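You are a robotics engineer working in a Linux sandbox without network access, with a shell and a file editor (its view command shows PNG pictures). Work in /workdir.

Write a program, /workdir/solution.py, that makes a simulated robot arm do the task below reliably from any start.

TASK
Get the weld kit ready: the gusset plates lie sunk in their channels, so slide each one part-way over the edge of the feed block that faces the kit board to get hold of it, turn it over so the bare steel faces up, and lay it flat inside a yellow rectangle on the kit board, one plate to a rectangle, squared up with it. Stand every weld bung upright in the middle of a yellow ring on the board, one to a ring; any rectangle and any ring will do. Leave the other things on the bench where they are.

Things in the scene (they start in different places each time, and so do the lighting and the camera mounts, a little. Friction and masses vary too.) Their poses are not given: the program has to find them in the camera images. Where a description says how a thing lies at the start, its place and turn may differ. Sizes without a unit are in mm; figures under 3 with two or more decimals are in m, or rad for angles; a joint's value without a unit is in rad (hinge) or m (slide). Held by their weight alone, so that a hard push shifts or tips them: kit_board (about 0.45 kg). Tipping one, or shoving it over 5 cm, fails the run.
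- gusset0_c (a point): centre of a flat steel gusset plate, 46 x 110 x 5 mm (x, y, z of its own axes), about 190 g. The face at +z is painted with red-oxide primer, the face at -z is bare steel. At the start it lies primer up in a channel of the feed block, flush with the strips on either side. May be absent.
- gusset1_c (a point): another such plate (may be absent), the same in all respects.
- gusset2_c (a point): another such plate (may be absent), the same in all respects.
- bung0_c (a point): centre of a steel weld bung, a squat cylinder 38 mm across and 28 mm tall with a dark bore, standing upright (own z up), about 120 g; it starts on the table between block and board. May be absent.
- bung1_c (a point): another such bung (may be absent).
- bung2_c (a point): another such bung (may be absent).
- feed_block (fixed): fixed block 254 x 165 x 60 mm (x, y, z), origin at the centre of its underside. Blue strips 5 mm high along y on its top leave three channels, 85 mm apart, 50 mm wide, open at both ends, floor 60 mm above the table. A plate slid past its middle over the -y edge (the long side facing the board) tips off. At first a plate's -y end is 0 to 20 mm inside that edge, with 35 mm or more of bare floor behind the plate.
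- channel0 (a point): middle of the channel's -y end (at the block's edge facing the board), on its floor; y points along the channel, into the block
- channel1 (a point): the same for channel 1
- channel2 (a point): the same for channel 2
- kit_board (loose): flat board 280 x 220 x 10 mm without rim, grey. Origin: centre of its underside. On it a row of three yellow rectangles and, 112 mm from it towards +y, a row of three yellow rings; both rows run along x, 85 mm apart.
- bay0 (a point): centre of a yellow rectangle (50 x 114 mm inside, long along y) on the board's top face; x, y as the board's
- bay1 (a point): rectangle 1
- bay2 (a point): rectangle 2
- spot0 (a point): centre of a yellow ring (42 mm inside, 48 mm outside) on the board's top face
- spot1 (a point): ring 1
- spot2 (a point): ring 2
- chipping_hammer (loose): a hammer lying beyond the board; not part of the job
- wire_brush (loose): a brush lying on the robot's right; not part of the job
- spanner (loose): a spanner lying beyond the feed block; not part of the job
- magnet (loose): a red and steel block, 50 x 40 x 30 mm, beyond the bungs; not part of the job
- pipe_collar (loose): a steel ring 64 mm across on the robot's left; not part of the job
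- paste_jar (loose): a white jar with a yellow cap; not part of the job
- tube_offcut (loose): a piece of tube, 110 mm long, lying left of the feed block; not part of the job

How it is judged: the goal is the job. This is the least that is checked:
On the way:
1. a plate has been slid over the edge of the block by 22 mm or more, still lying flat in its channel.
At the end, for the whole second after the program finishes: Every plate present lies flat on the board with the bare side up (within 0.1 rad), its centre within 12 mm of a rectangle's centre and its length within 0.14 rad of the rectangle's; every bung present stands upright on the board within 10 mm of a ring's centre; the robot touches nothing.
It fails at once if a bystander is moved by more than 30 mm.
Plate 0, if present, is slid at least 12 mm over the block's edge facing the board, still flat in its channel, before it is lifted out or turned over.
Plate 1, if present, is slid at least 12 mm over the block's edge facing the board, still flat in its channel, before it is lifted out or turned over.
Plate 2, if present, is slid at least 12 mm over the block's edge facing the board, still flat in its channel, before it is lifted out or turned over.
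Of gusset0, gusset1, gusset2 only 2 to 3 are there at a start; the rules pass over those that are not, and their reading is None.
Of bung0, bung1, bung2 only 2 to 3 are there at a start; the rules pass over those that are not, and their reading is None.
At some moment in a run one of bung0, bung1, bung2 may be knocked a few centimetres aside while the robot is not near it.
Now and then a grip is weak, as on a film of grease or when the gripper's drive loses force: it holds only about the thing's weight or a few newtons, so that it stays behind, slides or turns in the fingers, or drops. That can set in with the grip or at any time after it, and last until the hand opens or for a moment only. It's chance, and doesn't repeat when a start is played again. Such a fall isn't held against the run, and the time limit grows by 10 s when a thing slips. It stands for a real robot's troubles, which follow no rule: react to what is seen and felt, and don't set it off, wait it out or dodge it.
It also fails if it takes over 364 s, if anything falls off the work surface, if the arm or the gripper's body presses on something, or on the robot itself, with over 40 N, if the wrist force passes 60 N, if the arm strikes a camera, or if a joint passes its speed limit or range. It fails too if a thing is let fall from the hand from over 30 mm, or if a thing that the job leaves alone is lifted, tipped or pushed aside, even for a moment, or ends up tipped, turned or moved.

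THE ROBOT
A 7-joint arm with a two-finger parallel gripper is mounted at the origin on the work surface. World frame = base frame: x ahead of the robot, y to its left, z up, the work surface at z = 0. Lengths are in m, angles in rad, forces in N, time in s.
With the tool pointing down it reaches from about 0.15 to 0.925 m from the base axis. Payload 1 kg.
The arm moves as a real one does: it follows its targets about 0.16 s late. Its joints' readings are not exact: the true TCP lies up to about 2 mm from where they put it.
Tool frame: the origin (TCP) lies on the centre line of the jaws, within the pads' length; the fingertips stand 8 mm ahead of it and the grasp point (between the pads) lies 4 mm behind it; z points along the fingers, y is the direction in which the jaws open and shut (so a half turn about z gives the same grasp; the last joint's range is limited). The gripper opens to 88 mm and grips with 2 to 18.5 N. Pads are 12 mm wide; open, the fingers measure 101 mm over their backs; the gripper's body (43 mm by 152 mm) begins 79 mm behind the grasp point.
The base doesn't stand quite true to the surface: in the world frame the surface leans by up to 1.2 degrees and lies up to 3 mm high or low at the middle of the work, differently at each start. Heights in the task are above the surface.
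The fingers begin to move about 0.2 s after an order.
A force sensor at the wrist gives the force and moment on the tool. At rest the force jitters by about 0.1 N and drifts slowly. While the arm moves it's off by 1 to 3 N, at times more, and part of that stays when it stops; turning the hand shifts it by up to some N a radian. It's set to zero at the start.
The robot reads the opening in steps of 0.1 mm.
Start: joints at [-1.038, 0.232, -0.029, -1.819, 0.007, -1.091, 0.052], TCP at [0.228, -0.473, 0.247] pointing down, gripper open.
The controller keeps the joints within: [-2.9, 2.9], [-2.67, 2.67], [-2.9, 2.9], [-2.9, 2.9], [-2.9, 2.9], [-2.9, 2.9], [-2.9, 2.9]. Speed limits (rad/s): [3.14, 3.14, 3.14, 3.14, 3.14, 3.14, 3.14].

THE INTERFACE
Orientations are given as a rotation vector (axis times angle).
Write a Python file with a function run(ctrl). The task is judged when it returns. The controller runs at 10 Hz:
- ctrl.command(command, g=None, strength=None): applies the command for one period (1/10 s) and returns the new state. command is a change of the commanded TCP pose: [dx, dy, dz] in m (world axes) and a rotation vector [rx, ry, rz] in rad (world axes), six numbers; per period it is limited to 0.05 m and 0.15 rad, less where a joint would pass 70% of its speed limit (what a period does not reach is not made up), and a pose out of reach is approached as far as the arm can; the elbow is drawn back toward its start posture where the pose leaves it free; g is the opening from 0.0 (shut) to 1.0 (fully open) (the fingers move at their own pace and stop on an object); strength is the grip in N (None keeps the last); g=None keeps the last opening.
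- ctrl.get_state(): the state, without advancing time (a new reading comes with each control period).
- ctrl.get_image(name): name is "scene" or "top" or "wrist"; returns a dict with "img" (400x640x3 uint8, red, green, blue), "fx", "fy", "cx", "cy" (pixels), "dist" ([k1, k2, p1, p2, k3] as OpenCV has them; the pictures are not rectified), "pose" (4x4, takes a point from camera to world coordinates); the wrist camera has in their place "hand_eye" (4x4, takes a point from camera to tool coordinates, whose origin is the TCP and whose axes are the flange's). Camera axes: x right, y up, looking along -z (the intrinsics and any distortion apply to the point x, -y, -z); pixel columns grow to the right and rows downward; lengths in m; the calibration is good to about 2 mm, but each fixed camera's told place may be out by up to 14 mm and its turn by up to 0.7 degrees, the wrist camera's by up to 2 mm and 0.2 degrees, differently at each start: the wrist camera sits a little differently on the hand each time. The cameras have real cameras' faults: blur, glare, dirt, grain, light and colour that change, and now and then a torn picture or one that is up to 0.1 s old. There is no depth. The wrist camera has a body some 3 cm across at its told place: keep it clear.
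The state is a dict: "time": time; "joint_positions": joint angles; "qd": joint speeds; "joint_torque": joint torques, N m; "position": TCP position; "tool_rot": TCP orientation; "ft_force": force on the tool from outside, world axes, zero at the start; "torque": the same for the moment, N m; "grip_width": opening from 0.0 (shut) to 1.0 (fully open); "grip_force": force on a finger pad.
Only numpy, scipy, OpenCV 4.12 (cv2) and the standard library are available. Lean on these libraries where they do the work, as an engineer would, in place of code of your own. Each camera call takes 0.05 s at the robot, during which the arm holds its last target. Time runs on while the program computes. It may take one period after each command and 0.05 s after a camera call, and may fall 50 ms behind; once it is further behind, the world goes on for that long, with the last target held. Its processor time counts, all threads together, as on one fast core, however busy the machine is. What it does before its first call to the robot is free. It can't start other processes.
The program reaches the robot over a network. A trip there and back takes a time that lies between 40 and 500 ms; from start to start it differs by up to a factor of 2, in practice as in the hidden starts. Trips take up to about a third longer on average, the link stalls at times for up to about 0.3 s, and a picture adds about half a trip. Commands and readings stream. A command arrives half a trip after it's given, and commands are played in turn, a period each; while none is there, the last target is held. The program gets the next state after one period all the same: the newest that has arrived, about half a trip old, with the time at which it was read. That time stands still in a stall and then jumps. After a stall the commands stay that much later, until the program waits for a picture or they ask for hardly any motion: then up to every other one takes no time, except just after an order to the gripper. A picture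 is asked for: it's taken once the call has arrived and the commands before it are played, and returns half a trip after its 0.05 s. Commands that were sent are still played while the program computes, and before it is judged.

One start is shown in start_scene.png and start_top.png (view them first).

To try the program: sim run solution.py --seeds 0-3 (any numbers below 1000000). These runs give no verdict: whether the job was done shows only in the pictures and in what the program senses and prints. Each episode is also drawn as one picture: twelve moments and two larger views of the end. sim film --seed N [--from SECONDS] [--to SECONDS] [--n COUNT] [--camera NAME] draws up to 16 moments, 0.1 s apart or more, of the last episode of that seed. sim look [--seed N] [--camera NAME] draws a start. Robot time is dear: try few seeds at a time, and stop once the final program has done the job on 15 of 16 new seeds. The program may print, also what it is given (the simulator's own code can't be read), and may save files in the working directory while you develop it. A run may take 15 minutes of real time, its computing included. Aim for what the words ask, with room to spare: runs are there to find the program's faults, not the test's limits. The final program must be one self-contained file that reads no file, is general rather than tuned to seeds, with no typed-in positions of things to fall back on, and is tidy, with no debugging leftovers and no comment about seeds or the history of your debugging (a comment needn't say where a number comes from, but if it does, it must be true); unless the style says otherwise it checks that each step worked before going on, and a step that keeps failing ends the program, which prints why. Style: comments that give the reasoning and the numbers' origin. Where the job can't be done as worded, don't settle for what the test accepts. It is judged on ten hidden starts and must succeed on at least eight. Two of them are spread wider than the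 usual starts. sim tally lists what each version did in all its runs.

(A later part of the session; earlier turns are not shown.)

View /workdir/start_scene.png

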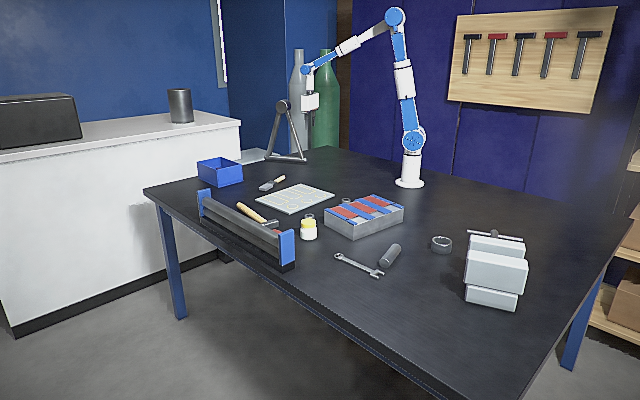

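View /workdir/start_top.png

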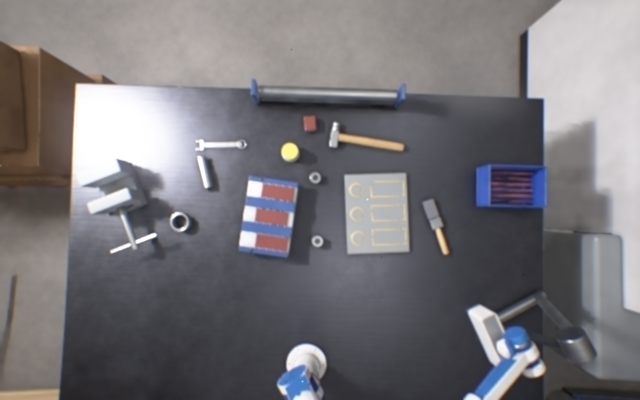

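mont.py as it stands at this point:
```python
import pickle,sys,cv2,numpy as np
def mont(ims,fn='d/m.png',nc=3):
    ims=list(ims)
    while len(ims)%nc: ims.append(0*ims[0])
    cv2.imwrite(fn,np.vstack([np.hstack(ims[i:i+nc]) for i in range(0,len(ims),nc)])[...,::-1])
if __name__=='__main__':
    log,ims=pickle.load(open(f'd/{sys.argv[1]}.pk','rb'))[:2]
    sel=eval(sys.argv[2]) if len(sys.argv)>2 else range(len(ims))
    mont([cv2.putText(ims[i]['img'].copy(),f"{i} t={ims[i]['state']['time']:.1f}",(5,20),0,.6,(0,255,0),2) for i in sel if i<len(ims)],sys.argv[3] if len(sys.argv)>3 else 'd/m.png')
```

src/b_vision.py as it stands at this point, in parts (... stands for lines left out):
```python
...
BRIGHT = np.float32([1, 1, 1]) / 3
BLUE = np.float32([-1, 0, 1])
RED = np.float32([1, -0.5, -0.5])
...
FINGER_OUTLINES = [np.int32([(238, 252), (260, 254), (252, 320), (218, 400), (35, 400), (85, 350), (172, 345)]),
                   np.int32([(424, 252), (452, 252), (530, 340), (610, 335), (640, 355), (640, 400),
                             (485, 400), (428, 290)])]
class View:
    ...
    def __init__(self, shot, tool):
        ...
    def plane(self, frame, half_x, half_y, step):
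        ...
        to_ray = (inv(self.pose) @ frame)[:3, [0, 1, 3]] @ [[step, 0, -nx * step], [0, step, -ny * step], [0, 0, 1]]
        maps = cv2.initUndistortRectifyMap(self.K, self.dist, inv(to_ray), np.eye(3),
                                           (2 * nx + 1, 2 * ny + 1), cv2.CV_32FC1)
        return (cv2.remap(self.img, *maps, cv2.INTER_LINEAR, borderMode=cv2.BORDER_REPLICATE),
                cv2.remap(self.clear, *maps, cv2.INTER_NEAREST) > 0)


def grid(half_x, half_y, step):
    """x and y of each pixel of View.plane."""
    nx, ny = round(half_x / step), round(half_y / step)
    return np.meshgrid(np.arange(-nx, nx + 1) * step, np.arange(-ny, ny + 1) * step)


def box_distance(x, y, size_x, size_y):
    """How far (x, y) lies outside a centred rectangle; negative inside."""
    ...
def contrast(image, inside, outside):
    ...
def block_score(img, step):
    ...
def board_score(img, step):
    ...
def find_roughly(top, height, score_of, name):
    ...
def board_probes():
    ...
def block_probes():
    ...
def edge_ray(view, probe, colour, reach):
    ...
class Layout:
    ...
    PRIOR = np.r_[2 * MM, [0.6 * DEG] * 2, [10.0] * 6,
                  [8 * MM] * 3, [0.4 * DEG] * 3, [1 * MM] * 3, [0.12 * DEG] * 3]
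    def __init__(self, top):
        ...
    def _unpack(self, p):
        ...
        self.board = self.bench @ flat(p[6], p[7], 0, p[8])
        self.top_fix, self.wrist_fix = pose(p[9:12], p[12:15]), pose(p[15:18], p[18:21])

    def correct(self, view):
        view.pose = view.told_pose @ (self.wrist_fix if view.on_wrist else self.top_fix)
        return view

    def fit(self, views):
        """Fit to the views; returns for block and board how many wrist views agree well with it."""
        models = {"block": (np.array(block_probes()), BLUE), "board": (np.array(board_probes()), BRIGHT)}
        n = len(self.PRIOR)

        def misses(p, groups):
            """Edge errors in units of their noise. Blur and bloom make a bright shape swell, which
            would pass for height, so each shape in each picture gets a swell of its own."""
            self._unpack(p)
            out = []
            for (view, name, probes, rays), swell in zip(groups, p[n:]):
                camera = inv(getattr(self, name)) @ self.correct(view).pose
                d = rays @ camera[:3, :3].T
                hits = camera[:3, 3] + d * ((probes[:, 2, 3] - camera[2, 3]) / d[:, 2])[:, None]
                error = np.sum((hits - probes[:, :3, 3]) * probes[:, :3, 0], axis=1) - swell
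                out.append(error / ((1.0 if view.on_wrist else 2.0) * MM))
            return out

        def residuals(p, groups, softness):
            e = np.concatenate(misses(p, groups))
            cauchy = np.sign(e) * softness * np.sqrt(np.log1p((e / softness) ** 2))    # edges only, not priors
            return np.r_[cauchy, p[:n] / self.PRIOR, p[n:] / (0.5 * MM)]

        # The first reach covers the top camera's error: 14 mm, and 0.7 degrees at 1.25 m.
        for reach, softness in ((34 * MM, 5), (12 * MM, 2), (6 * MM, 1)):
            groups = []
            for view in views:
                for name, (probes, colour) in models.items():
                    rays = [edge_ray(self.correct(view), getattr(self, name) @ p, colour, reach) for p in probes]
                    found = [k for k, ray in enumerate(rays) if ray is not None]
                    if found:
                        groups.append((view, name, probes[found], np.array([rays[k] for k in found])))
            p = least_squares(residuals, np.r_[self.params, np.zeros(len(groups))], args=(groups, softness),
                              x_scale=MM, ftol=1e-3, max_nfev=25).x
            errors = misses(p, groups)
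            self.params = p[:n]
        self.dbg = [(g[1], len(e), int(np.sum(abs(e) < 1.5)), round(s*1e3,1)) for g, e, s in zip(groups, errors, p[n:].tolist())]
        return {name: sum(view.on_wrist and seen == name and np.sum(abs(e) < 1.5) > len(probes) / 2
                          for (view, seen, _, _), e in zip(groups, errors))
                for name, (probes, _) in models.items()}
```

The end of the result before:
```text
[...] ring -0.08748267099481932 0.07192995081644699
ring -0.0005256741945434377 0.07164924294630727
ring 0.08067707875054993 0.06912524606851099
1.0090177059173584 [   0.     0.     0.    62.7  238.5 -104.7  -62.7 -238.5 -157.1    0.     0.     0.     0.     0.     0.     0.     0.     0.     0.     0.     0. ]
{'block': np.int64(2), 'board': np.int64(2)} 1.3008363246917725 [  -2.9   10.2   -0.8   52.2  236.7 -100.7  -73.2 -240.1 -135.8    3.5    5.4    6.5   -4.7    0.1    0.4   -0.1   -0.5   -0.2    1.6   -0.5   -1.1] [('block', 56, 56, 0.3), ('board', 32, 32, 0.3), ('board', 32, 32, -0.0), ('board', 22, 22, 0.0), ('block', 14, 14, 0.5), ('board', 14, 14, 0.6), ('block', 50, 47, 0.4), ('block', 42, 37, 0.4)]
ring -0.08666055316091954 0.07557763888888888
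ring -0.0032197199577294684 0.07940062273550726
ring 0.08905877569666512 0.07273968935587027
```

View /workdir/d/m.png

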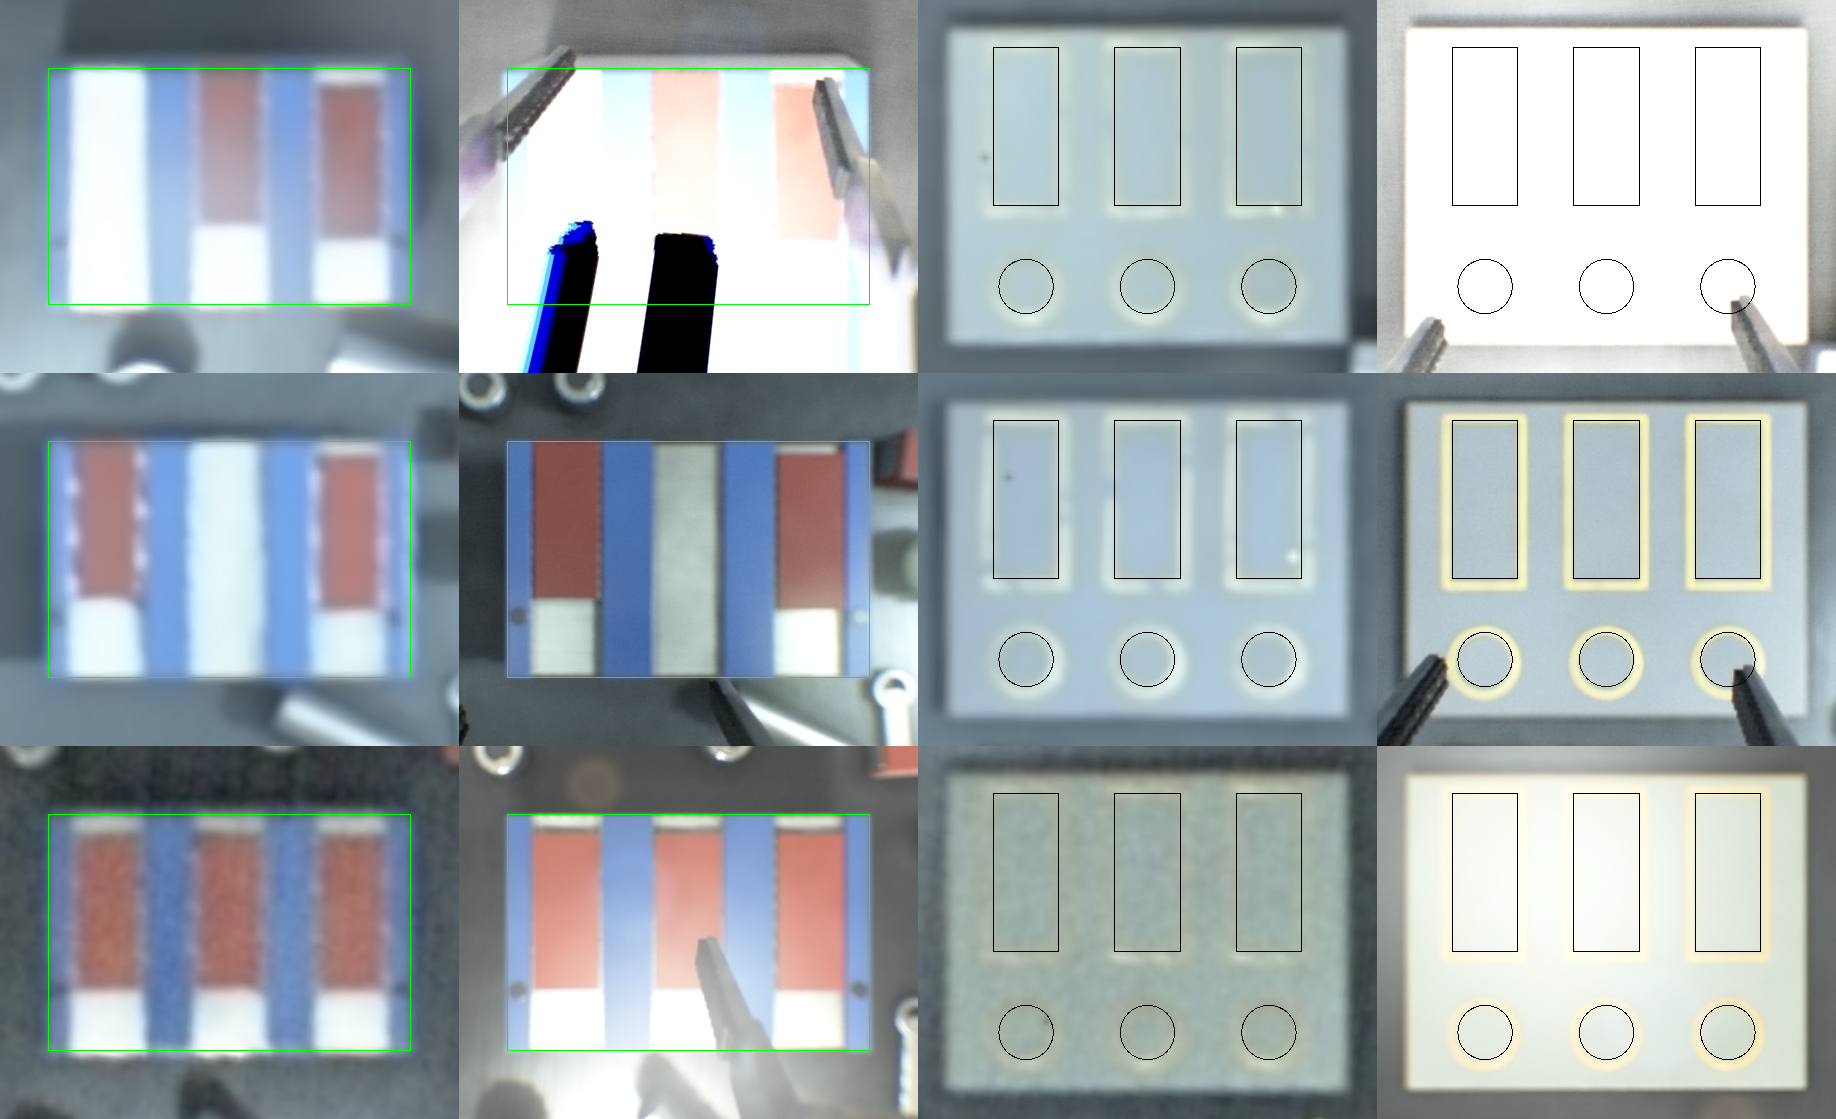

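```bash
cd /workdir; sed -i 's/BAY_Y = -42/BAY_Y = -40/' src/a_head.py; cat > src/d_arm.py <<'E'
# ---------------------------------------------------------------- the arm

class Arm:
    """Smooth moves to tool poses in the world, guarded by the wrist force."""
    FORCE_LIMIT = 25.0      # well under the 40 and 60 N that fail the run, as a stop takes 0.5 s to act

    def __init__(self, ctrl):
        self.ctrl = ctrl
        self.state = ctrl.get_state()
        self.target = self.tool

    @property
    def tool(self):
        return pose(self.state["position"], self.state["tool_rot"])

    @property
    def time(self):
        return self.state["time"]

    @property
    def opening(self):
        return self.state["grip_width"] * JAW_SPAN

    def step(self, target=None, g=None, strength=None):
        target = self.target if target is None else target
        change = np.r_[target[:3, 3] - self.target[:3, 3], rotvec_of(target @ inv(self.target))]
        self.state = self.ctrl.command(change, g, strength)
        self.target = target

    def wait(self, seconds):
        """Hold still until the readings, which lag and can stall, have moved on by this long."""
        until = self.time + seconds - PERIOD / 2
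        while self.time < until:
            self.step()

    def settle(self):
        """Wait until the commands under way are played and the arm is at rest."""
        for _ in range(20):
            self.step()
            behind = inv(self.target) @ self.tool
            if (np.linalg.norm(behind[:3, 3]) < 2.5 * MM and np.linalg.norm(rotvec_of(behind)) < 0.01
                    and np.abs(self.state["qd"]).max() < 0.012):
                return True
        return False

    def follow(self, path, seconds):
        """Play path(0..1), easing in and out."""
        n = max(3, int(np.ceil(seconds / PERIOD)))
        for u in np.arange(1, n + 1) / n:
            self.step(path(u * u * (3 - 2 * u)))

    def move(self, goal, speed=0.3, turn_speed=1.1):
        """Straight line to goal. The speeds are peaks, 1.5 times the mean with this easing."""
        start = self.target
        shift, turn = goal[:3, 3] - start[:3, 3], rotvec_of(inv(start) @ goal)
        seconds = 1.5 * max(np.linalg.norm(shift) / speed, np.linalg.norm(turn) / turn_speed)
        self.follow(lambda u: pose(u * shift) @ start @ pose(rotvec=u * turn), seconds)

    def force(self):
        """Wrist force at rest, averaged to quieten its 0.1 N of jitter."""
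        readings = []
        for _ in range(3):
            self.step()
            readings.append(self.state["ft_force"])
        return np.mean(readings, axis=0)

    def touch_down(self, depth):
        """Creep down until the fingertips meet something; the tool pose there, or None."""
        self.settle()
        free = self.force()[2]
        bottom = self.target[2, 3] - depth
        read_at = None
        while self.target[2, 3] > bottom:
            stalled, read_at = self.time == read_at, self.time
            self.step(flat(z=0 if stalled else -0.4 * MM) @ self.target)
            if self.state["ft_force"][2] - free > 2.0:
                return self.tool
        return None

    def jaws(self, opening, strength=FULL_GRIP):
        self.step(g=opening / JAW_SPAN, strength=strength)

    def look(self, camera):
        shot = self.ctrl.get_image(camera)
        self.state = self.ctrl.get_state()
        return View(shot, self.tool)


E
cat > src/z_dev.py <<'E'

import pickle,os,traceback
np.set_printoptions(precision=4,suppress=True,linewidth=200)
class Rec:
    def __init__(s,c): s.c=c;s.log=[];s.ims=[]
    def get_state(s): return s.c.get_state()
    def command(s,a,g=None,strength=None):
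        r=s.c.command(a,g,strength); s.log.append(dict(r,cmd=a,g=g)); return r
    def get_image(s,n):
        im=s.c.get_image(n); s.ims.append(dict(im,name=n,state=s.c.get_state())); return im
_run=run
_L=[]
_fit=Layout.fit
def _f(self,v):
    r=_fit(self,v); _L.append({k:x for k,x in self.__dict__.items()}); return r
Layout.fit=_f
def run(ctrl):
    r=Rec(ctrl)
    try: _run(r)
    finally:
        i=0
        while True:
            try: f=open(f'd/r{i}.pk','xb'); break
            except FileExistsError: i+=1
        print('rec',i); pickle.dump((r.log,r.ims,_L),f); f.close()
E
cat > x2.py <<'E'
def viewpoint(x,y,height,yaw,lean=-10*DEG):
    # camera centre above (x,y)
    T=hand(0,0,0,lean,yaw); return pose(np.array([x,y,height])-apply(T,[.0826,-.0102,-.1402]))@T
def run(ctrl):
    a=Arm(ctrl); V=[a.look('top'),a.look('top')]; L=Layout(V[0])
    for c,yaw,h in ((L.board[:2,3],-160,.36),(L.middle,-90,.42),(L.block[:2,3],0,.38)):
        a.move(viewpoint(*c,h,yaw*DEG)); print(a.settle()); V.append(a.look('wrist'))
    print(L.fit(V),L.params*1e3,L.dbg,a.time)
    for k in (0,2):
        C=L.block@flat(COLUMNS[k],-BLOCK_Y/2,FLOOR_Z)
        a.jaws(0); a.move(C@hand(0,.148,.04)); a.move(C@hand(0,.148,TIP+.005),.1)
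        t=a.touch_down(.012); z=(inv(C)@t)[2,3]; print('touch',a.time,z-TIP)
        a.move(C@hand(0,.148,z+.001)); a.move(C@hand(0,.068+.005,z+.001),.06); a.settle(); print('pushed',a.time)
        a.move(C@hand(0,.078,.04),.15); a.jaws(.088); C=C@flat(z=z-TIP)
        G=C@hand(0,-.026,.0025,-65*DEG)@flat(z=.002)
        a.move(flat(z=.04)@G@flat(z=-.04)); a.move(G@flat(z=-.04)); a.settle(); a.look('wrist'); a.jaws(.062); a.move(G,.1); a.settle(); a.look('wrist');print(a.force())
        a.jaws(0); a.wait(1.2); print('grip',a.time,a.opening,a.state['grip_force'],a.force()); a.look('wrist')
        a.move(flat(z=.03)@G,.1); a.settle(); a.look('wrist'); print(a.force())
        B=L.board@flat(COLUMNS[k],BAY_Y-.055,BOARD_Z)
        def lay(b,lean): return B@hand(0,.094*np.cos(b)-.0025*np.sin(b),.094*np.sin(b)+.0025*np.cos(b),lean)@flat(z=.002)
        a.move(C@hand(0,-.06,.09,-50*DEG))
        a.move(flat(z=.06)@lay(55*DEG,60*DEG)); a.move(flat(z=.01)@lay(55*DEG,60*DEG),.1); a.settle(); a.look('wrist'); print('above',a.time,a.force(),a.state['joint_positions'])
        a.move(lay(55*DEG,60*DEG),.03)
        a.follow(lambda u:lay((55-47*u)*DEG,(60-22*u)*DEG),3.5); a.settle(); a.look('wrist'); print('laid',a.time,a.force(),a.opening)
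        a.jaws(.06); a.wait(1); a.look('wrist'); a.move(flat(z=.06)@a.target); a.jaws(.088)
        a.move(viewpoint(*L.board[:2,3],.32,0)); a.settle(); a.look('wrist')
    a.move(hand(.25,-.4,.25)); a.settle(); a.look('top')
E
cat src/a_head.py src/b_vision.py src/d_arm.py x2.py src/z_dev.py > p2.py; sim run p2.py --seeds 1; python3 mont.py r0 '[2,3,4,5,6,7,8,9,10,11,12,20,21]'
```

View /workdir/d/m.png

```text
seed 1: ran (94.73 s, 1.12 s of it while the program computed)
  peaks (forces smoothed over 0.04 s; joint_speed as a share of its limit): {'wrist_N': 13.51, 'joint_speed': 0.6}
  printed:
    False
    False
    False
    {'block': np.int64(2), 'board': np.int64(2)} [  -0.4951    1.5304   18.0918   43.2205  140.9908  105.0059  -30.8427 -174.0973  -30.0479    2.4196   -6.0615   -5.0989    0.8135   11.7245    3.509     0.4982   -0.0632   -0.0478    0.5094
        0.6548    1.78  ] [('block', 56, 56, 0.4), ('board', 32, 32, 0.1), ('block', 56, 56, 0.4), ('board', 32, 32, 0.0), ('block', 17, 17, 0.7), ('board', 31, 31, -0.0), ('block', 49, 47, 0.8), ('board', 29, 28, 0.3), ('block', 56, 56, 0.3), ('board', 9, 9, 0.3)] 15.1083
    touch 21.1 0.00023993154692227708
    pushed 23.8
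    [-0.2955  0.7894  0.324 ]
    grip 32.2083 0.04566972310485701 18.468540608882904 [-0.7295  0.5551  0.1538]
    [-0.5733  0.3926 -1.5747]
    above 39.95 [-0.7733  1.9487 -2.7401] [ 0.2887  0.6242 -0.3416 -2.2934 -1.3033 -0.8896 -0.3601]
    laid 46.7583 [-1.1941  1.4085 -0.1821] 0.045566863368134355
    touch 60.0083 0.0003042969900351536
    pushed 62.7167
    [-0.502   0.613   0.6735]
    grip 69.75 0.04566972310485701 18.464451134204865 [-0.1948  0.4025  0.996 ]
    [-0.4188  0.5236 -1.1124]
    above 77.6417 [-0.6698  1.5236 -2.471 ] [ 0.3636  0.8552 -0.4959 -1.8582 -0.9844 -0.8498 -0.7342]
    laid 84.475 [-0.7451  1.4375  0.0689] 0.045566863368134355
    rec 0
seed 1 drawn, picture: /workdir/pics/film_5_1.png
1 run
```

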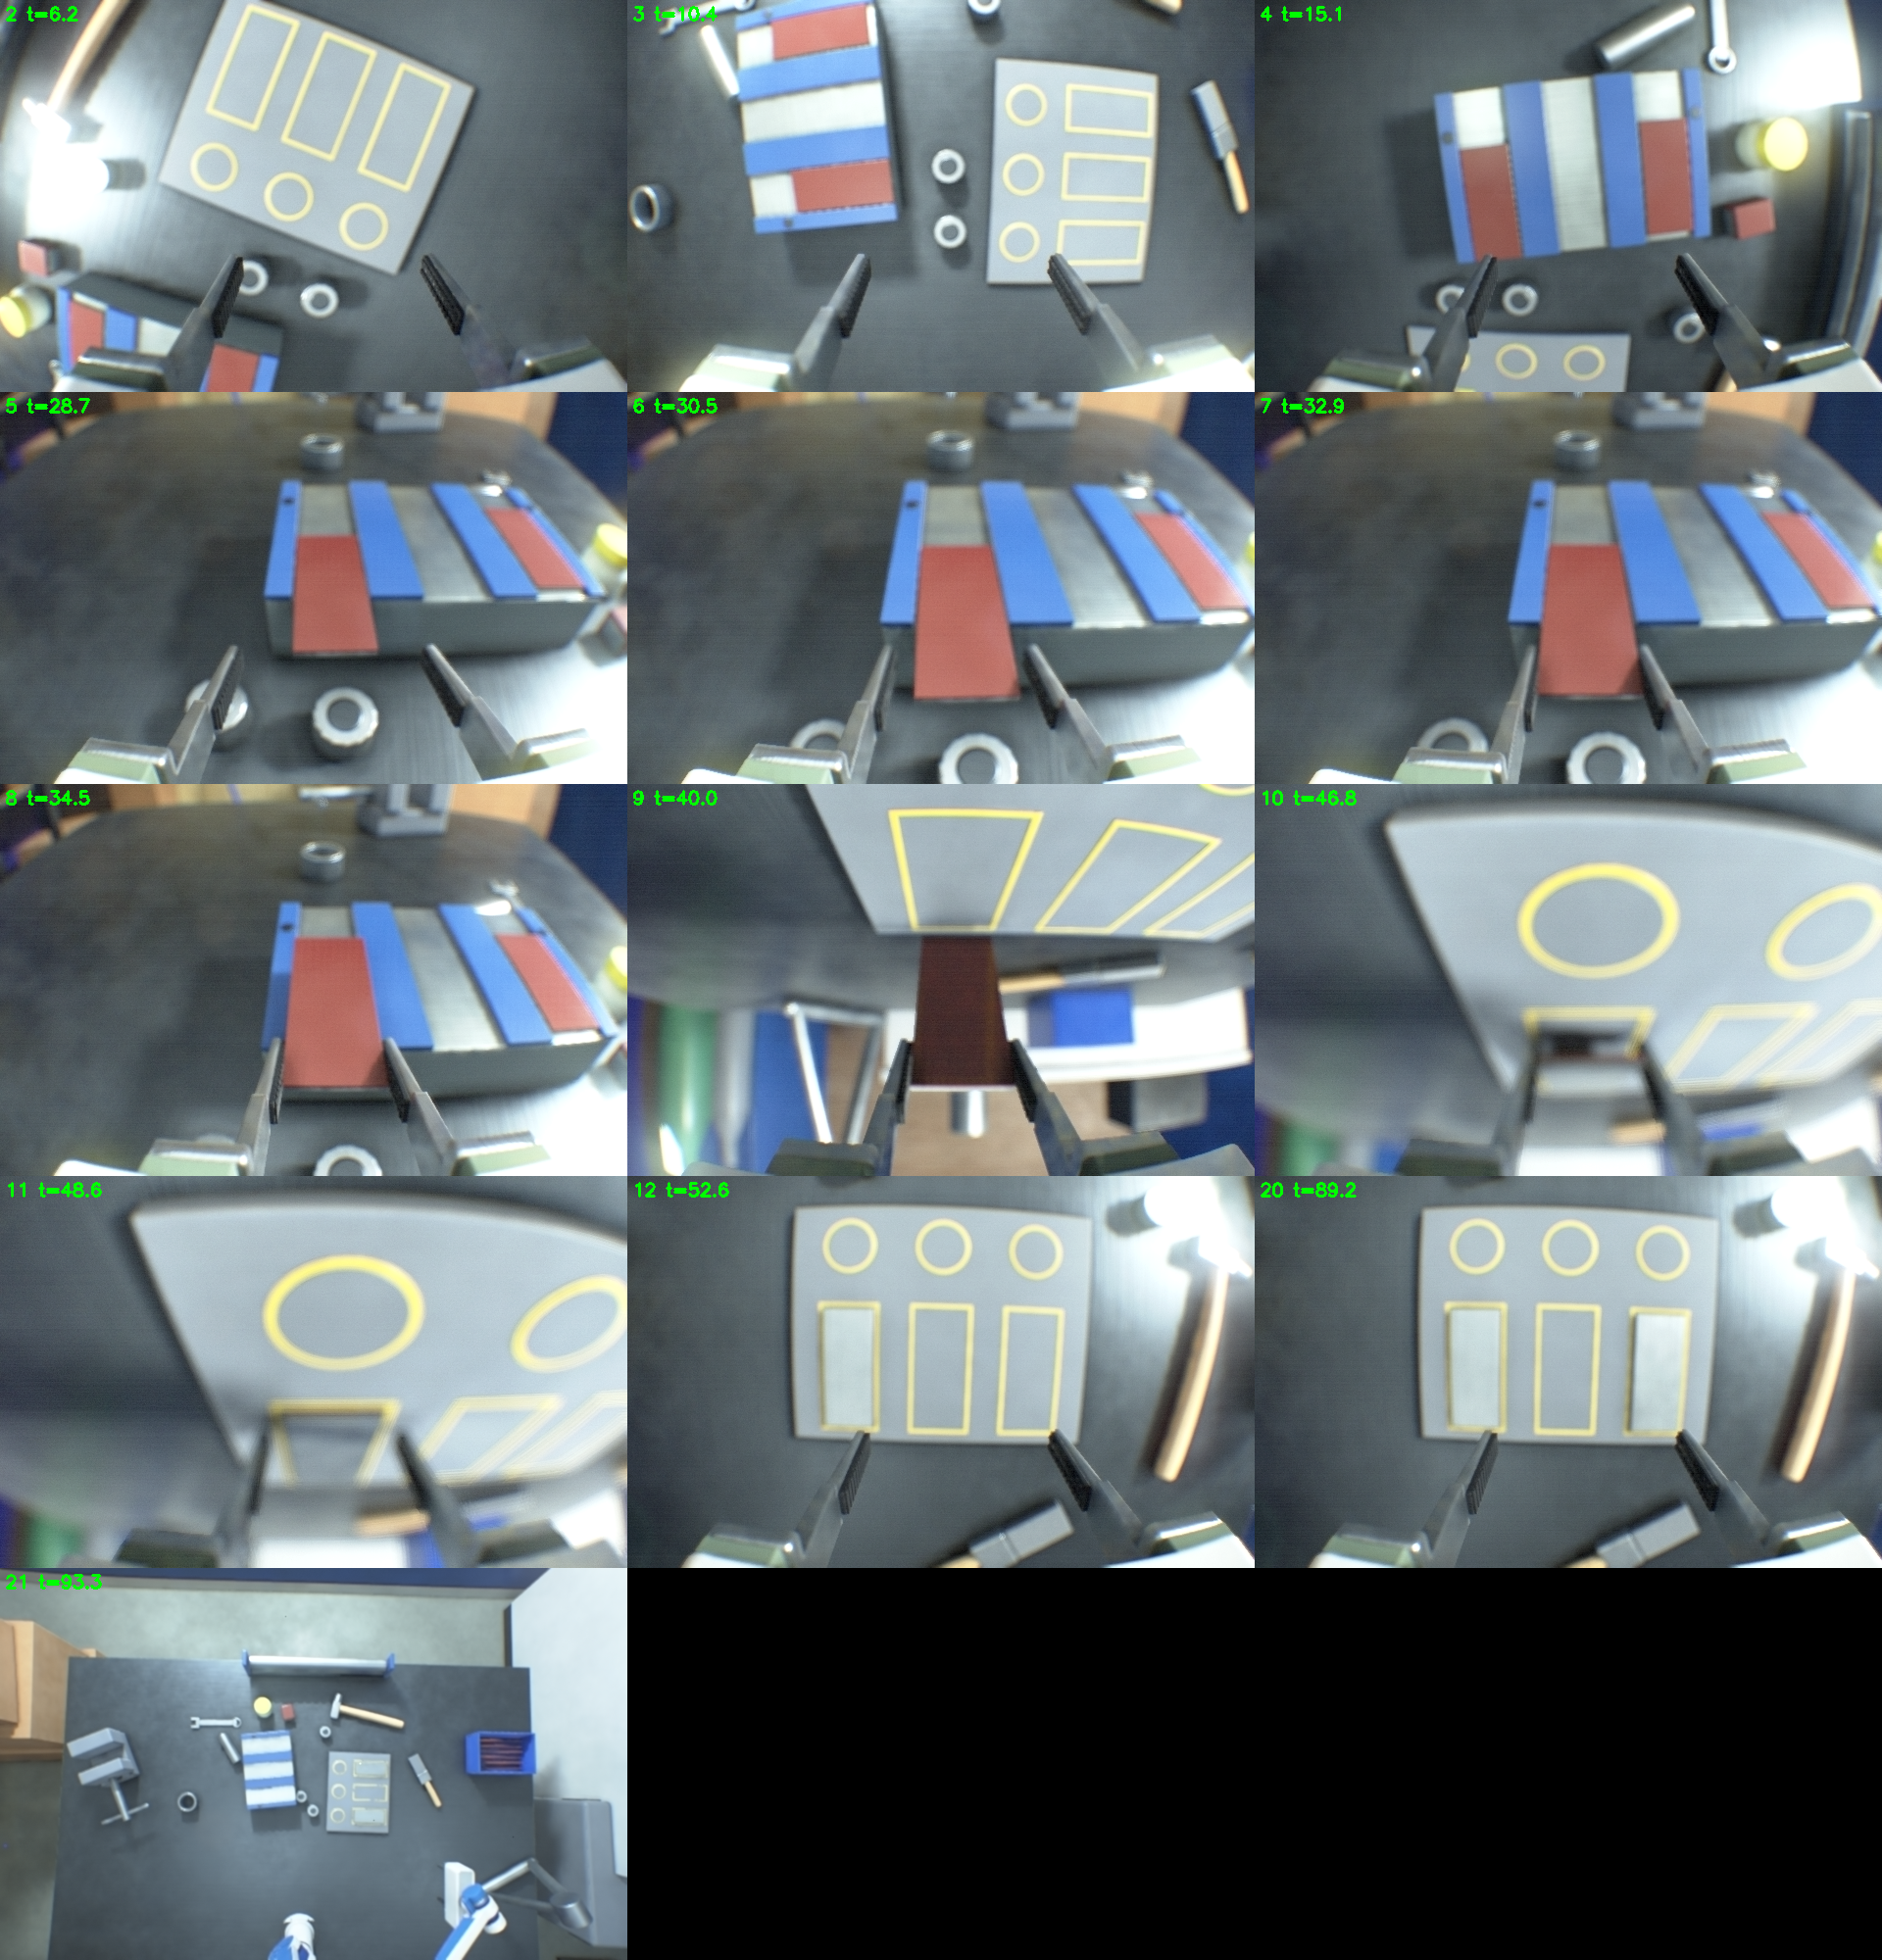

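```bash
cd /workdir; cat > lg.py <<'E'
import pickle,sys,numpy as np
from scipy.spatial.transform import Rotation as Rot
np.set_printoptions(precision=1,suppress=True,linewidth=200,floatmode='fixed')
log,ims,_=pickle.load(open(f'd/{sys.argv[1]}.pk','rb'))
c=log[0]['position'].copy(); R=Rot.from_rotvec(log[0]['tool_rot'])
for i,l in enumerate(log):
    c=c+l['cmd'][:3]; R=Rot.from_rotvec(l['cmd'][3:])*R
    for a,b,n in eval(sys.argv[2]):
        if a<=l['time']<=b and i%n==0: print(f"{l['time']:.2f}",l['position']*1e3,(l['position']-c)*1e3,f"r{(R.inv()*Rot.from_rotvec(l['tool_rot'])).magnitude():.3f} qd{abs(l['qd']).max():.3f}",l['ft_force'],l['torque']*1e3,f"{l['grip_width']*88:.1f} {l['grip_force']:.1f}",l['g'] if l['g'] is not None else '')
E
python3 lg.py r0 '[(3,5.6,3),(19,24,2),(30,34,2),(34,48,4)]'
```

```text
3.26 [ 367.3 -272.8  224.1] [-62.0 -90.4  11.0] r0.053 qd0.843 [ 0.8  0.9 -0.8] [34.0 27.5  6.2] 88.0 0.0 
3.48 [ 400.0 -225.6  219.5] [-57.0 -83.0  10.9] r0.047 qd0.848 [ 0.5  0.3 -0.0] [32.1 11.2  4.3] 88.0 0.0 
3.83 [ 442.8 -160.6  211.5] [-20.2 -26.7   3.9] r0.016 qd0.518 [-0.1  0.5 -0.5] [62.2  5.9  7.8] 88.0 0.0 
4.15 [ 461.3 -134.1  208.5] [-1.7 -0.2  0.9] r0.005 qd0.135 [0.4 0.1 0.3] [ 55.1  18.9 -11.1] 88.0 0.0 
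4.45 [ 462.6 -134.2  208.1] [-0.3 -0.3  0.4] r0.001 qd0.095 [-0.4  0.1  0.0] [48.0 28.5 -8.2] 88.0 0.0 
4.75 [ 462.8 -134.1  208.0] [-0.1 -0.2  0.4] r0.001 qd0.076 [-0.1  0.4  0.1] [58.2 12.2  0.5] 88.0 0.0 
5.03 [ 462.9 -134.0  208.0] [-0.0 -0.1  0.3] r0.001 qd0.077 [-0.2  0.2 -0.0] [40.9 20.7  2.4] 88.0 0.0 
5.33 [ 462.9 -134.0  208.0] [-0.0 -0.1  0.3] r0.001 qd0.069 [-0.3  0.4 -0.1] [ 36.5  23.5 -14.7] 88.0 0.0 
19.02 [480.7 168.7  74.0] [-0.0 -0.1  0.3] r0.001 qd0.017 [-0.6  1.5 -0.1] [ 8.0 -7.1 21.6] 0.4 0.0 
19.20 [480.7 168.7  74.0] [-0.0 -0.1  0.4] r0.001 qd0.016 [-0.7  1.5  0.1] [ 5.3 -4.0 16.0] 0.4 0.0 
19.42 [480.7 168.7  74.0] [-0.0 -0.1  1.2] r0.001 qd0.015 [-0.6  1.5 -0.1] [ 1.0  0.8 15.2] 0.4 0.0 
19.62 [480.7 168.7  74.0] [-0.0 -0.1  1.9] r0.001 qd0.014 [-0.8  1.3  0.1] [-0.4 -7.4 22.7] 0.4 0.0 
19.78 [480.5 168.6  73.7] [-0.2 -0.2  2.4] r0.001 qd0.013 [-0.6  1.1  0.3] [-5.2  9.6 19.4] 0.4 0.0 
20.04 [480.6 168.6  72.6] [-0.1 -0.1  2.2] r0.001 qd0.012 [-1.1  1.4  0.2] [11.5  2.3 11.2] 0.4 0.0 
20.23 [480.7 168.7  71.9] [-0.0 -0.1  2.2] r0.001 qd0.010 [-0.6  1.9 -0.1] [ 6.2 -2.6  8.0] 0.4 0.0 
20.38 [480.7 168.7  71.3] [ 0.0 -0.0  2.4] r0.001 qd0.011 [-0.3  1.5  0.2] [ -7.2 -10.4   8.7] 0.4 0.0 
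20.63 [480.8 168.7  70.4] [ 0.1 -0.0  2.3] r0.001 qd0.009 [-0.6  1.3  0.0] [ 8.6 11.7 14.6] 0.4 0.0 
20.83 [480.9 168.8  69.6] [0.2 0.0 2.3] r0.001 qd0.009 [-0.8  1.0  0.2] [10.2 -0.3 17.4] 0.4 0.0 
21.00 [481.0 168.8  69.0] [0.3 0.1 2.5] r0.001 qd0.008 [-0.8  1.5  0.2] [ 9.1 -0.6  9.8] 0.4 0.0 
21.23 [481.0 168.8  68.9] [0.3 0.1 1.8] r0.001 qd0.009 [-2.8  1.4  7.5] [-36.6 420.0  15.5] 0.4 3.7 
21.39 [481.0 168.8  68.8] [ 0.4  0.1 -1.1] r0.002 qd0.008 [-4.0  0.9 11.1] [-77.0 635.5  22.8] 0.4 5.5 
21.62 [481.0 168.8  68.8] [ 0.1  2.4 -1.1] r0.002 qd0.007 [-4.2  0.8 11.7] [-101.6  697.0   19.1] 0.4 5.9 
21.82 [481.0 168.8  68.9] [-0.5  8.6 -1.0] r0.001 qd0.005 [-0.4  1.6  3.3] [27.2 33.7 18.2] 0.4 1.5 
22.03 [480.5 167.9  69.2] [-2.0 16.8 -0.6] r0.002 qd0.035 [-0.8  1.8 -0.4] [-0.0  1.6  7.1] 0.4 0.0 
22.23 [481.2 162.8  70.0] [-2.5 22.6  0.2] r0.002 qd0.070 [-0.1  1.7  0.0] [13.9  1.4 39.8] 0.4 0.0 
22.43 [482.1 154.0  70.2] [-2.8 25.5  0.4] r0.001 qd0.096 [-0.3  1.4  0.2] [10.2  3.1 13.3] 0.4 0.0 
22.63 [483.3 143.4  70.2] [-2.8 26.4  0.4] r0.001 qd0.112 [-1.1  1.1  0.5] [-2.0  0.9 11.6] 0.4 0.0 
22.83 [484.5 132.3  70.2] [-2.6 25.4  0.5] r0.001 qd0.118 [-0.6  2.4  0.6] [77.8  3.0 10.2] 0.4 0.2 
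23.02 [485.7 121.6  70.2] [-2.3 22.4  0.5] r0.001 qd0.114 [-0.5  2.5  0.2] [72.1  6.3  9.4] 0.4 0.2 
23.22 [486.8 110.8  70.1] [-1.6 16.1  0.5] r0.001 qd0.100 [0.3 1.9 0.4] [94.9  7.5 -9.0] 0.4 0.2 
23.43 [487.8 101.5  70.1] [-0.7  7.3  0.5] r0.001 qd0.073 [-0.8  2.6  0.6] [82.0 13.1 -1.6] 0.4 0.3 
23.63 [488.3  96.0  70.1] [-0.2  1.9  0.4] r0.001 qd0.036 [-1.1  1.9  0.3] [91.6  3.4  6.3] 0.4 0.3 
23.80 [488.4  94.4  70.0] [-0.0  0.3  0.4] r0.001 qd0.009 [-0.6  2.1  0.6] [102.9  -5.5  23.2] 0.4 0.3 
30.57 [498.5  -2.3  62.4] [0.0 0.2 0.4] r0.001 qd0.004 [-0.2  0.6  0.3] [-285.6  -52.0   12.0] 62.0 0.0 
30.82 [498.5  -2.6  62.4] [-0.0 -0.1  0.4] r0.001 qd0.002 [-0.4  0.9  0.2] [-290.6  -40.5    1.7] 62.0 0.0 
31.02 [498.5  -2.6  62.3] [-0.0 -0.1  0.4] r0.001 qd0.005 [-0.7  0.7  0.1] [-308.9  -37.1   13.1] 62.0 0.0 
31.22 [498.5  -2.6  62.3] [-0.0 -0.1  0.3] r0.001 qd0.005 [-0.4  0.8  0.6] [-305.2  -37.5   29.9] 62.0 0.0 
31.43 [498.7  -2.6  62.3] [ 0.1 -0.1  0.3] r0.001 qd0.030 [0.9 0.4 0.8] [-315.9 -117.5 -155.7] 46.2 0.2 
31.62 [498.5  -2.6  62.3] [-0.0 -0.1  0.3] r0.001 qd0.005 [-0.6  1.0 -0.1] [-348.7  -60.0   11.0] 45.7 18.5 
31.77 [498.5  -2.6  62.3] [-0.0 -0.1  0.3] r0.001 qd0.005 [-0.4  0.9 -0.1] [-376.6  -80.5   -5.8] 45.7 18.5 
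31.95 [498.5  -2.6  62.3] [-0.0 -0.1  0.3] r0.001 qd0.004 [-0.7  0.6  0.0] [-359.7  -93.5    3.5] 45.7 18.5 
32.21 [498.5  -2.6  62.3] [-0.0 -0.1  0.3] r0.001 qd0.003 [-0.6  0.6  0.3] [-348.4  -75.3   14.3] 45.7 18.5 
32.40 [498.5  -2.6  62.3] [-0.0 -0.1  0.3] r0.001 qd0.003 [-0.6  0.5  0.2] [-353.4  -84.7   14.3] 45.7 18.5 
33.07 [498.5  -2.6  62.3] [-0.0 -0.1 -2.8] r0.001 qd0.001 [-0.6  0.8  0.1] [-373.8  -97.3    4.6] 45.7 18.5 
33.27 [498.5  -2.6  62.3] [ -0.0  -0.1 -19.1] r0.001 qd0.009 [-0.5  0.4 -0.2] [-379.5  -85.0   12.1] 45.7 18.5 
33.42 [498.0  -2.6  63.9] [ -0.6  -0.1 -28.1] r0.003 qd0.074 [-1.1  1.0 -2.3] [-768.8  -89.3   25.6] 45.7 18.5 
33.67 [498.4  -2.6  81.5] [ -0.1  -0.2 -10.5] r0.001 qd0.144 [-0.5  1.3 -1.2] [-697.3  -89.8   28.8] 45.7 18.5 
33.85 [498.6  -2.7  90.5] [ 0.1 -0.2 -1.5] r0.001 qd0.041 [ 0.0  0.6 -1.3] [-690.6  -93.4   27.7] 45.7 18.5 
34.55 [498.5  -2.4  92.5] [-0.0  0.1  0.5] r0.002 qd0.002 [-0.7  0.5 -1.7] [-705.7  -93.7   21.7] 45.7 18.5 
34.95 [498.4  -2.7  92.3] [ -2.8  17.6 -28.8] r0.132 qd0.004 [-0.5  0.1 -1.7] [-709.2  -95.0   21.6] 45.7 18.5 
35.34 [498.8 -16.4 114.0] [ -3.6  25.1 -36.2] r0.191 qd0.614 [-0.3  1.1 -2.4] [-709.2  -86.2   29.6] 45.7 18.5 
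35.74 [502.6 -40.3 149.7] [10.3 24.0 -0.3] r0.223 qd0.143 [-0.4  0.7 -1.8] [-599.7  -70.9    2.9] 45.7 18.5 
36.15 [493.1 -61.8 149.7] [17.7 40.4 -0.0] r0.377 qd0.428 [-0.8  1.6 -2.7] [-488.5  -84.2   11.7] 45.7 18.5 
36.52 [477.4 -95.7 149.3] [22.0 51.6 -0.2] r0.479 qd0.784 [-0.4  2.1 -1.9] [-285.9  -60.1   16.7] 45.7 18.5 
36.93 [ 457.7 -138.4  149.0] [21.9 52.9 -0.1] r0.494 qd1.195 [-0.9  3.1 -2.1] [ 19.3 -34.5  25.6] 45.7 18.5 
37.34 [ 437.6 -183.8  150.0] [17.3 42.5  1.1] r0.398 qd1.281 [-0.3  3.4 -2.8] [335.5 -16.1  10.1] 45.7 18.5 
37.73 [ 422.8 -218.6  149.3] [10.5 25.4  0.6] r0.236 qd0.886 [-0.2  2.7 -3.3] [540.1  -7.4  22.7] 45.7 18.5 
38.15 [ 413.5 -240.9  149.0] [ 1.6  4.0 16.1] r0.032 qd0.265 [-0.8  2.4 -3.0] [661.8  -3.8   1.8] 45.7 18.5 
38.54 [ 412.2 -245.0  139.0] [ 0.3 -0.1 38.1] r0.002 qd0.206 [ 0.7  2.6 -3.1] [656.8 -10.3  -5.2] 45.7 18.5 
38.92 [ 411.9 -245.1  107.4] [-0.0 -0.2  8.6] r0.001 qd0.177 [-1.1  1.8 -3.6] [692.7  -0.8   2.5] 45.7 18.5 
39.34 [ 412.1 -245.0   99.2] [ 0.1 -0.1  0.5] r0.001 qd0.004 [-0.5  2.1 -3.0] [675.3 -11.1  -5.7] 45.7 18.5 
40.36 [ 412.0 -245.0   99.0] [ 0.0 -0.1  1.4] r0.001 qd0.007 [-0.8  1.5 -2.9] [676.8   6.9   1.9] 45.7 18.5 
40.77 [ 412.2 -245.0   98.4] [ 0.2 -0.1  9.7] r0.002 qd0.051 [-0.4  2.4 -2.8] [668.3  -4.3   2.0] 45.7 18.5 
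41.11 [ 412.0 -245.2   90.5] [-0.0 -2.6  3.3] r0.014 qd0.031 [-0.6  2.2 -0.9] [306.9  23.0   0.5] 45.7 18.5 
41.46 [ 412.3 -244.1   88.6] [ 0.2 -7.5  6.0] r0.045 qd0.033 [-0.6  2.7  4.3] [-372.9   39.6   12.8] 45.7 18.5 
41.94 [ 412.1 -238.2   83.9] [-0.1 -9.5  8.7] r0.061 qd0.061 [0.2 1.8 1.1] [-206.7  -96.3  172.8] 45.7 18.5 
42.36 [ 411.9 -230.3   76.8] [-0.4 -9.8 11.4] r0.072 qd0.092 [0.4 1.1 0.4] [-123.6  -56.4  102.5] 45.7 18.5 
42.76 [ 412.0 -222.1   67.5] [-0.3 -8.6 13.3] r0.076 qd0.117 [-0.4  1.0  0.6] [-109.8  -17.4   45.5] 45.7 18.5 
43.16 [ 412.2 -214.6   56.4] [-0.0 -6.3 13.6] r0.072 qd0.130 [-1.1  1.6  0.9] [-90.5   3.1   5.1] 45.7 18.5 
43.56 [ 412.4 -208.9   45.0] [ 0.2 -3.7 11.8] r0.059 qd0.129 [-1.4  2.7  0.7] [-29.8   8.4   8.8] 45.7 18.5 
43.95 [ 412.1 -205.7   35.3] [ 0.0 -1.9  8.4] r0.040 qd0.108 [0.3 2.0 0.7] [ 30.1 -54.8  75.7] 45.6 18.5 
44.33 [ 411.7 -203.6   28.7] [-0.4 -0.2  3.4] r0.013 qd0.070 [-0.2  1.6 -0.3] [-86.1 -38.8  67.4] 45.6 18.5 
44.75 [ 411.8 -203.9   25.6] [-0.2 -0.4  0.3] r0.001 qd0.033 [-0.5  2.4 -0.1] [43.9  4.7 17.9] 45.6 18.5 
45.12 [ 411.8 -203.9   25.7] [-0.3 -0.4  0.4] r0.001 qd0.030 [-0.5  1.7 -0.1] [-22.9  -2.2   2.8] 45.6 18.5 
45.55 [ 411.8 -203.7   25.7] [-0.2 -0.2  0.4] r0.001 qd0.027 [-0.9  1.1 -0.4] [-77.1  33.2 -25.6] 45.6 18.5 
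45.94 [ 411.9 -203.6   25.7] [-0.2 -0.1  0.3] r0.001 qd0.026 [-0.8  1.1 -0.1] [-59.7  66.1 -53.9] 45.6 18.5 
46.86 [ 412.0 -203.5   25.7] [-0.1 -0.1  0.3] r0.001 qd0.002 [-1.2  1.4 -0.3] [ -43.2   74.9 -102.3] 45.6 18.5 
47.23 [ 412.0 -203.5   25.7] [-0.1 -0.1  0.3] r0.001 qd0.019 [-1.1  1.3 -0.1] [ -42.9   84.5 -111.6] 45.6 18.5 
47.66 [ 412.7 -203.0   25.5] [0.6 0.5 0.2] r0.002 qd0.021 [-0.5  1.5 -0.5] [203.1  -4.8   7.0] 56.6 0.0
```

```bash
cd /workdir; python3 - <<'E'
s=open('src/b_vision.py').read()
s=s.replace('''

def grid(half_x''','''
    def sample(self, points):
        """Colours at world points (any shape x 3), and which of them the camera sees."""
        rays = apply(inv(self.pose), points).reshape(-1, 3)
        pixels = cv2.projectPoints(rays, np.zeros(3), np.zeros(3), self.K, self.dist)[0]
        pixels = np.float32(np.clip(pixels, -1e4, 1e4)).reshape(len(points), -1, 2)
        colours = cv2.remap(self.img, pixels, None, cv2.INTER_LINEAR, borderMode=cv2.BORDER_REPLICATE)
        seen = cv2.remap(self.clear, pixels, None, cv2.INTER_NEAREST) > 0
        return colours.reshape(points.shape), seen.reshape(points.shape[:-1])


def grid(half_x''')
s=s.replace('''    def fit(self, views):
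        """Fit to the views; returns for block and board how many wrist views agree well with it."""
        models = {"block": (np.array(block_probes()), BLUE), "board": (np.array(board_probes()), BRIGHT)}
        n = len(self.PRIOR)
''','''    def fit(self, views, board_only=False):
        """Fit to the views; returns for block and board how many wrist views agree well with it."""
        models = {"board": (np.array(board_probes()), BRIGHT)}
        free = np.arange(6, 9)
        if not board_only:
            models["block"] = (np.array(block_probes()), BLUE)
            free = np.arange(len(self.PRIOR))
        n = len(free)
''')
s=s.replace("            self._unpack(p)\n","            self.params[free] = p[:n]\n            self._unpack(self.params)\n")
s=s.replace("p[:n] / self.PRIOR,","p[:n] / self.PRIOR[free],").replace("np.r_[self.params, np.z","np.r_[self.params[free], np.z").replace("            self.params = p[:n]\n","")
s=s.replace("            p = least_squares(","            if not groups:\n                return dict.fromkeys(models, 0)\n            p = least_squares(")
s=s.rstrip()+'''

    def follow_board(self, view):
        """The board is loose: take its place from this view, unless the view is too poor for that."""
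        before = self.params.copy()
        if not self.fit([view], board_only=True)["board"]:
            self.params = before
            self._unpack(before)


'''
open('src/b_vision.py','w').write(s)
E
cat > src/c_things.py <<'E'
# ---------------------------------------------------------------- bungs

def bung_score(view, frame, half_x, half_y, step):
    """How much each pixel of the plane at the bungs' top looks like a bung's middle, and where
    that is known: a bright face round a dark bore (20 mm across in the pictures), in all sectors.

    Next to the board's pale face the outer rim may hardly show, so it adds to the score only.
    """
    img, seen = view.plane(frame, half_x, half_y, step)
    grey = np.log(img @ BRIGHT + 30)        # ratios, so that the exposure matters little
    x, y = grid(26 * MM, 26 * MM, step)
    r = np.hypot(x, y)
    sector = np.floor(np.arctan2(y, x) / (np.pi / 4)) % 8
    face, around = (r > 11.5 * MM) & (r < BUNG_R - MM), (r > BUNG_R + MM) & (r < 25 * MM)
    bore = np.array([contrast(grey, face & (sector == k), (r < 9 * MM) & (sector == k)) for k in range(8)])
    rim = np.array([contrast(grey, face & (sector == k), around & (sector == k)) for k in range(8)])
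    bore, rim = (np.mean(np.sqrt(np.maximum(c, 0)), axis=0) ** 2 * (np.mean(c > 0, axis=0) ** 2) for c in (bore, rim))
    return bore + np.minimum(rim, bore), cv2.erode(np.uint8(seen), np.uint8(r < BUNG_R)) > 0


E
cat > t2.py <<'E'
exec(''.join(open(f'src/{n}.py').read() for n in ['a_head','b_vision','c_things']))
import pickle,time
from mont import mont
np.set_printoptions(precision=2,suppress=True,linewidth=160)
for k in range(3):
    log,ims=pickle.load(open(f'd/s{k}.pk','rb'))
    V=[View(i,pose(i['state']['position'],i['state']['tool_rot'])) for i in ims]
    L=Layout(V[0]);L.fit([V[0],V[3],V[5],V[6],V[8],V[9]])
    for v in (0,6,7,8):
        t=time.time();s,ok=bung_score(L.correct(V[v]),L.bench@flat(z=BUNG_H),.32,.35,2*MM);s=s*ok;x,y=grid(.32,.35,2*MM)
        pk=np.flatnonzero(s==maximum_filter(s,15));pk=pk[np.argsort(-s.flat[pk])][:6]
        print(k,v,round(time.time()-t,2),[(round(x.flat[p]*1e3),round(y.flat[p]*1e3),round(float(s.flat[p]),2)) for p in pk])
E
python3 t2.py
```

```text
0 0 0.15 [(-32, -38, 0.57), (-52, 78, 0.54), (156, -136, 0.36), (198, -130, 0.34), (198, 316, 0.33), (126, -120, 0.24)]
0 6 0.14 [(150, 26, 0.45), (152, -136, 0.44), (-34, -38, 0.33), (196, -128, 0.31), (-54, 50, 0.25), (124, -116, 0.23)]
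0 7 0.15 [(-44, 92, 0.71), (150, -138, 0.51), (152, 26, 0.4), (194, -130, 0.32), (122, -118, 0.25), (-20, -62, 0.24)]
0 8 0.13 [(150, 26, 0.71), (-52, 78, 0.63), (-26, 310, 0.38), (0, 308, 0.35), (-86, 310, 0.28), (-22, -62, 0.27)]
1 0 0.15 [(-18, -10, 0.52), (-96, -12, 0.48), (182, -52, 0.48), (244, -108, 0.37), (66, 244, 0.25), (288, -114, 0.25)]
1 6 0.15 [(-18, -10, 0.89), (-96, -12, 0.8), (182, -52, 0.34), (210, -194, 0.29), (216, -170, 0.28), (234, -104, 0.27)]
1 7 0.14 [(-18, -10, 0.96), (-96, -12, 0.87), (222, 124, 0.33), (-38, -28, 0.3), (222, -132, 0.24), (-30, 36, 0.22)]
1 8 0.15 [(-18, -12, 0.9), (-96, -14, 0.84), (210, 94, 0.28), (210, 72, 0.25), (184, 320, 0.24), (-42, 4, 0.24)]
2 0 0.14 [(100, -54, 0.68), (-104, 118, 0.62), (76, 88, 0.61), (222, -44, 0.4), (266, -34, 0.37), (-32, 350, 0.35)]
2 6 0.14 [(100, -56, 1.01), (-102, 118, 0.79), (216, -44, 0.41), (258, -34, 0.35), (230, -116, 0.27), (240, -174, 0.25)]
2 7 0.15 [(100, -56, 1.06), (212, -46, 0.35), (226, -118, 0.26), (234, 110, 0.25), (220, -82, 0.25), (256, -36, 0.24)]
2 8 0.15 [(-104, 116, 0.98), (76, 88, 0.9), (274, 142, 0.25), (236, 6, 0.24), (190, -20, 0.24), (-110, 90, 0.22)]
```

```bash
cd /workdir; cat > src/c_things.py <<'E'
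# ---------------------------------------------------------------- bungs

def bung_score(view, frame, half_x, half_y, step):
    """How much each pixel of the plane at the bungs' top looks like a bung's middle (up to 1),
    and where that is known.

    Only the edges' directions count, so exposure does not matter: round the bore (20 mm across
    in the pictures) the picture must brighten outwards. Round the rim it may go either way, as
    the bench is darker than the steel and the board can be paler; squaring drops the sign.
    """
    img, seen = view.plane(frame, half_x, half_y, step)
    grey = cv2.GaussianBlur(img @ BRIGHT, (0, 0), 1.2 * MM / step)
    down, right = np.gradient(grey, step / MM)
    slope = right + 1j * down
    slope /= np.hypot(abs(slope), 1.0)      # grain is under one grey level per mm
    x, y = grid(24 * MM, 24 * MM, step)
    r, outwards = np.hypot(x, y), np.exp(1j * np.arctan2(y, x))

    def agreement(radius, power):
        weight = np.exp(-0.5 * ((r - radius) / (1.2 * MM)) ** 2)
        kernel, field = outwards ** power * weight / weight.sum(), slope ** power
        return sum(cv2.filter2D(np.float32(part(field)), -1, np.float32(part(kernel))) for part in (np.real, np.imag))

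    bore = np.minimum(agreement(10 * MM, 1), agreement(10 * MM, 2))
    return (bore + agreement(BUNG_R, 2)) / 2, cv2.erode(np.uint8(seen), np.uint8(r < BUNG_R)) > 0


E
python3 t2.py
```

```text
0 0 0.09 [(-52, 78, 0.95), (-32, -38, 0.94), (150, 24, 0.86), (202, -132, 0.48), (152, -142, 0.47), (-52, 42, 0.4)]
0 6 0.08 [(150, 26, 0.92), (-34, -38, 0.9), (-48, 44, 0.47), (198, -128, 0.41), (150, -136, 0.38), (-116, 120, 0.33)]
0 7 0.08 [(150, 26, 0.89), (-34, -38, 0.66), (-26, -78, 0.41), (196, -130, 0.4), (-118, 152, 0.37), (188, -36, 0.33)]
0 8 0.07 [(150, 26, 0.95), (-52, 78, 0.95), (-34, -38, 0.89), (246, 174, 0.43), (-48, 50, 0.42), (-26, -62, 0.35)]
1 0 0.07 [(-18, -10, 0.96), (-96, -12, 0.95), (182, -52, 0.94), (210, 74, 0.57), (-28, -108, 0.45), (58, -108, 0.44)]
1 6 0.07 [(-96, -12, 0.96), (-18, -10, 0.95), (182, -52, 0.91), (210, -82, 0.51), (144, -58, 0.44), (54, -102, 0.44)]
1 7 0.07 [(-18, -10, 0.95), (-96, -14, 0.94), (182, -54, 0.81), (142, -60, 0.48), (-108, -98, 0.44), (206, -90, 0.41)]
1 8 0.07 [(-96, -14, 0.94), (-18, -10, 0.91), (210, 150, 0.4), (-126, -12, 0.38), (202, 256, 0.37), (208, 170, 0.32)]
2 0 0.05 [(-104, 118, 0.93), (76, 88, 0.9), (100, -54, 0.89), (270, -36, 0.52), (220, -50, 0.4), (254, 298, 0.37)]
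2 6 0.06 [(100, -54, 0.92), (-102, 118, 0.88), (262, -36, 0.32), (28, 76, 0.31), (216, -42, 0.28), (20, -174, 0.27)]
2 7 0.07 [(100, -56, 0.91), (286, 154, 0.39), (180, -26, 0.35), (210, 88, 0.33), (88, -90, 0.31), (66, 52, 0.3)]
2 8 0.07 [(-104, 116, 0.93), (74, 88, 0.91), (244, 294, 0.41), (-26, 138, 0.38), (214, 50, 0.36), (-104, 88, 0.33)]
```

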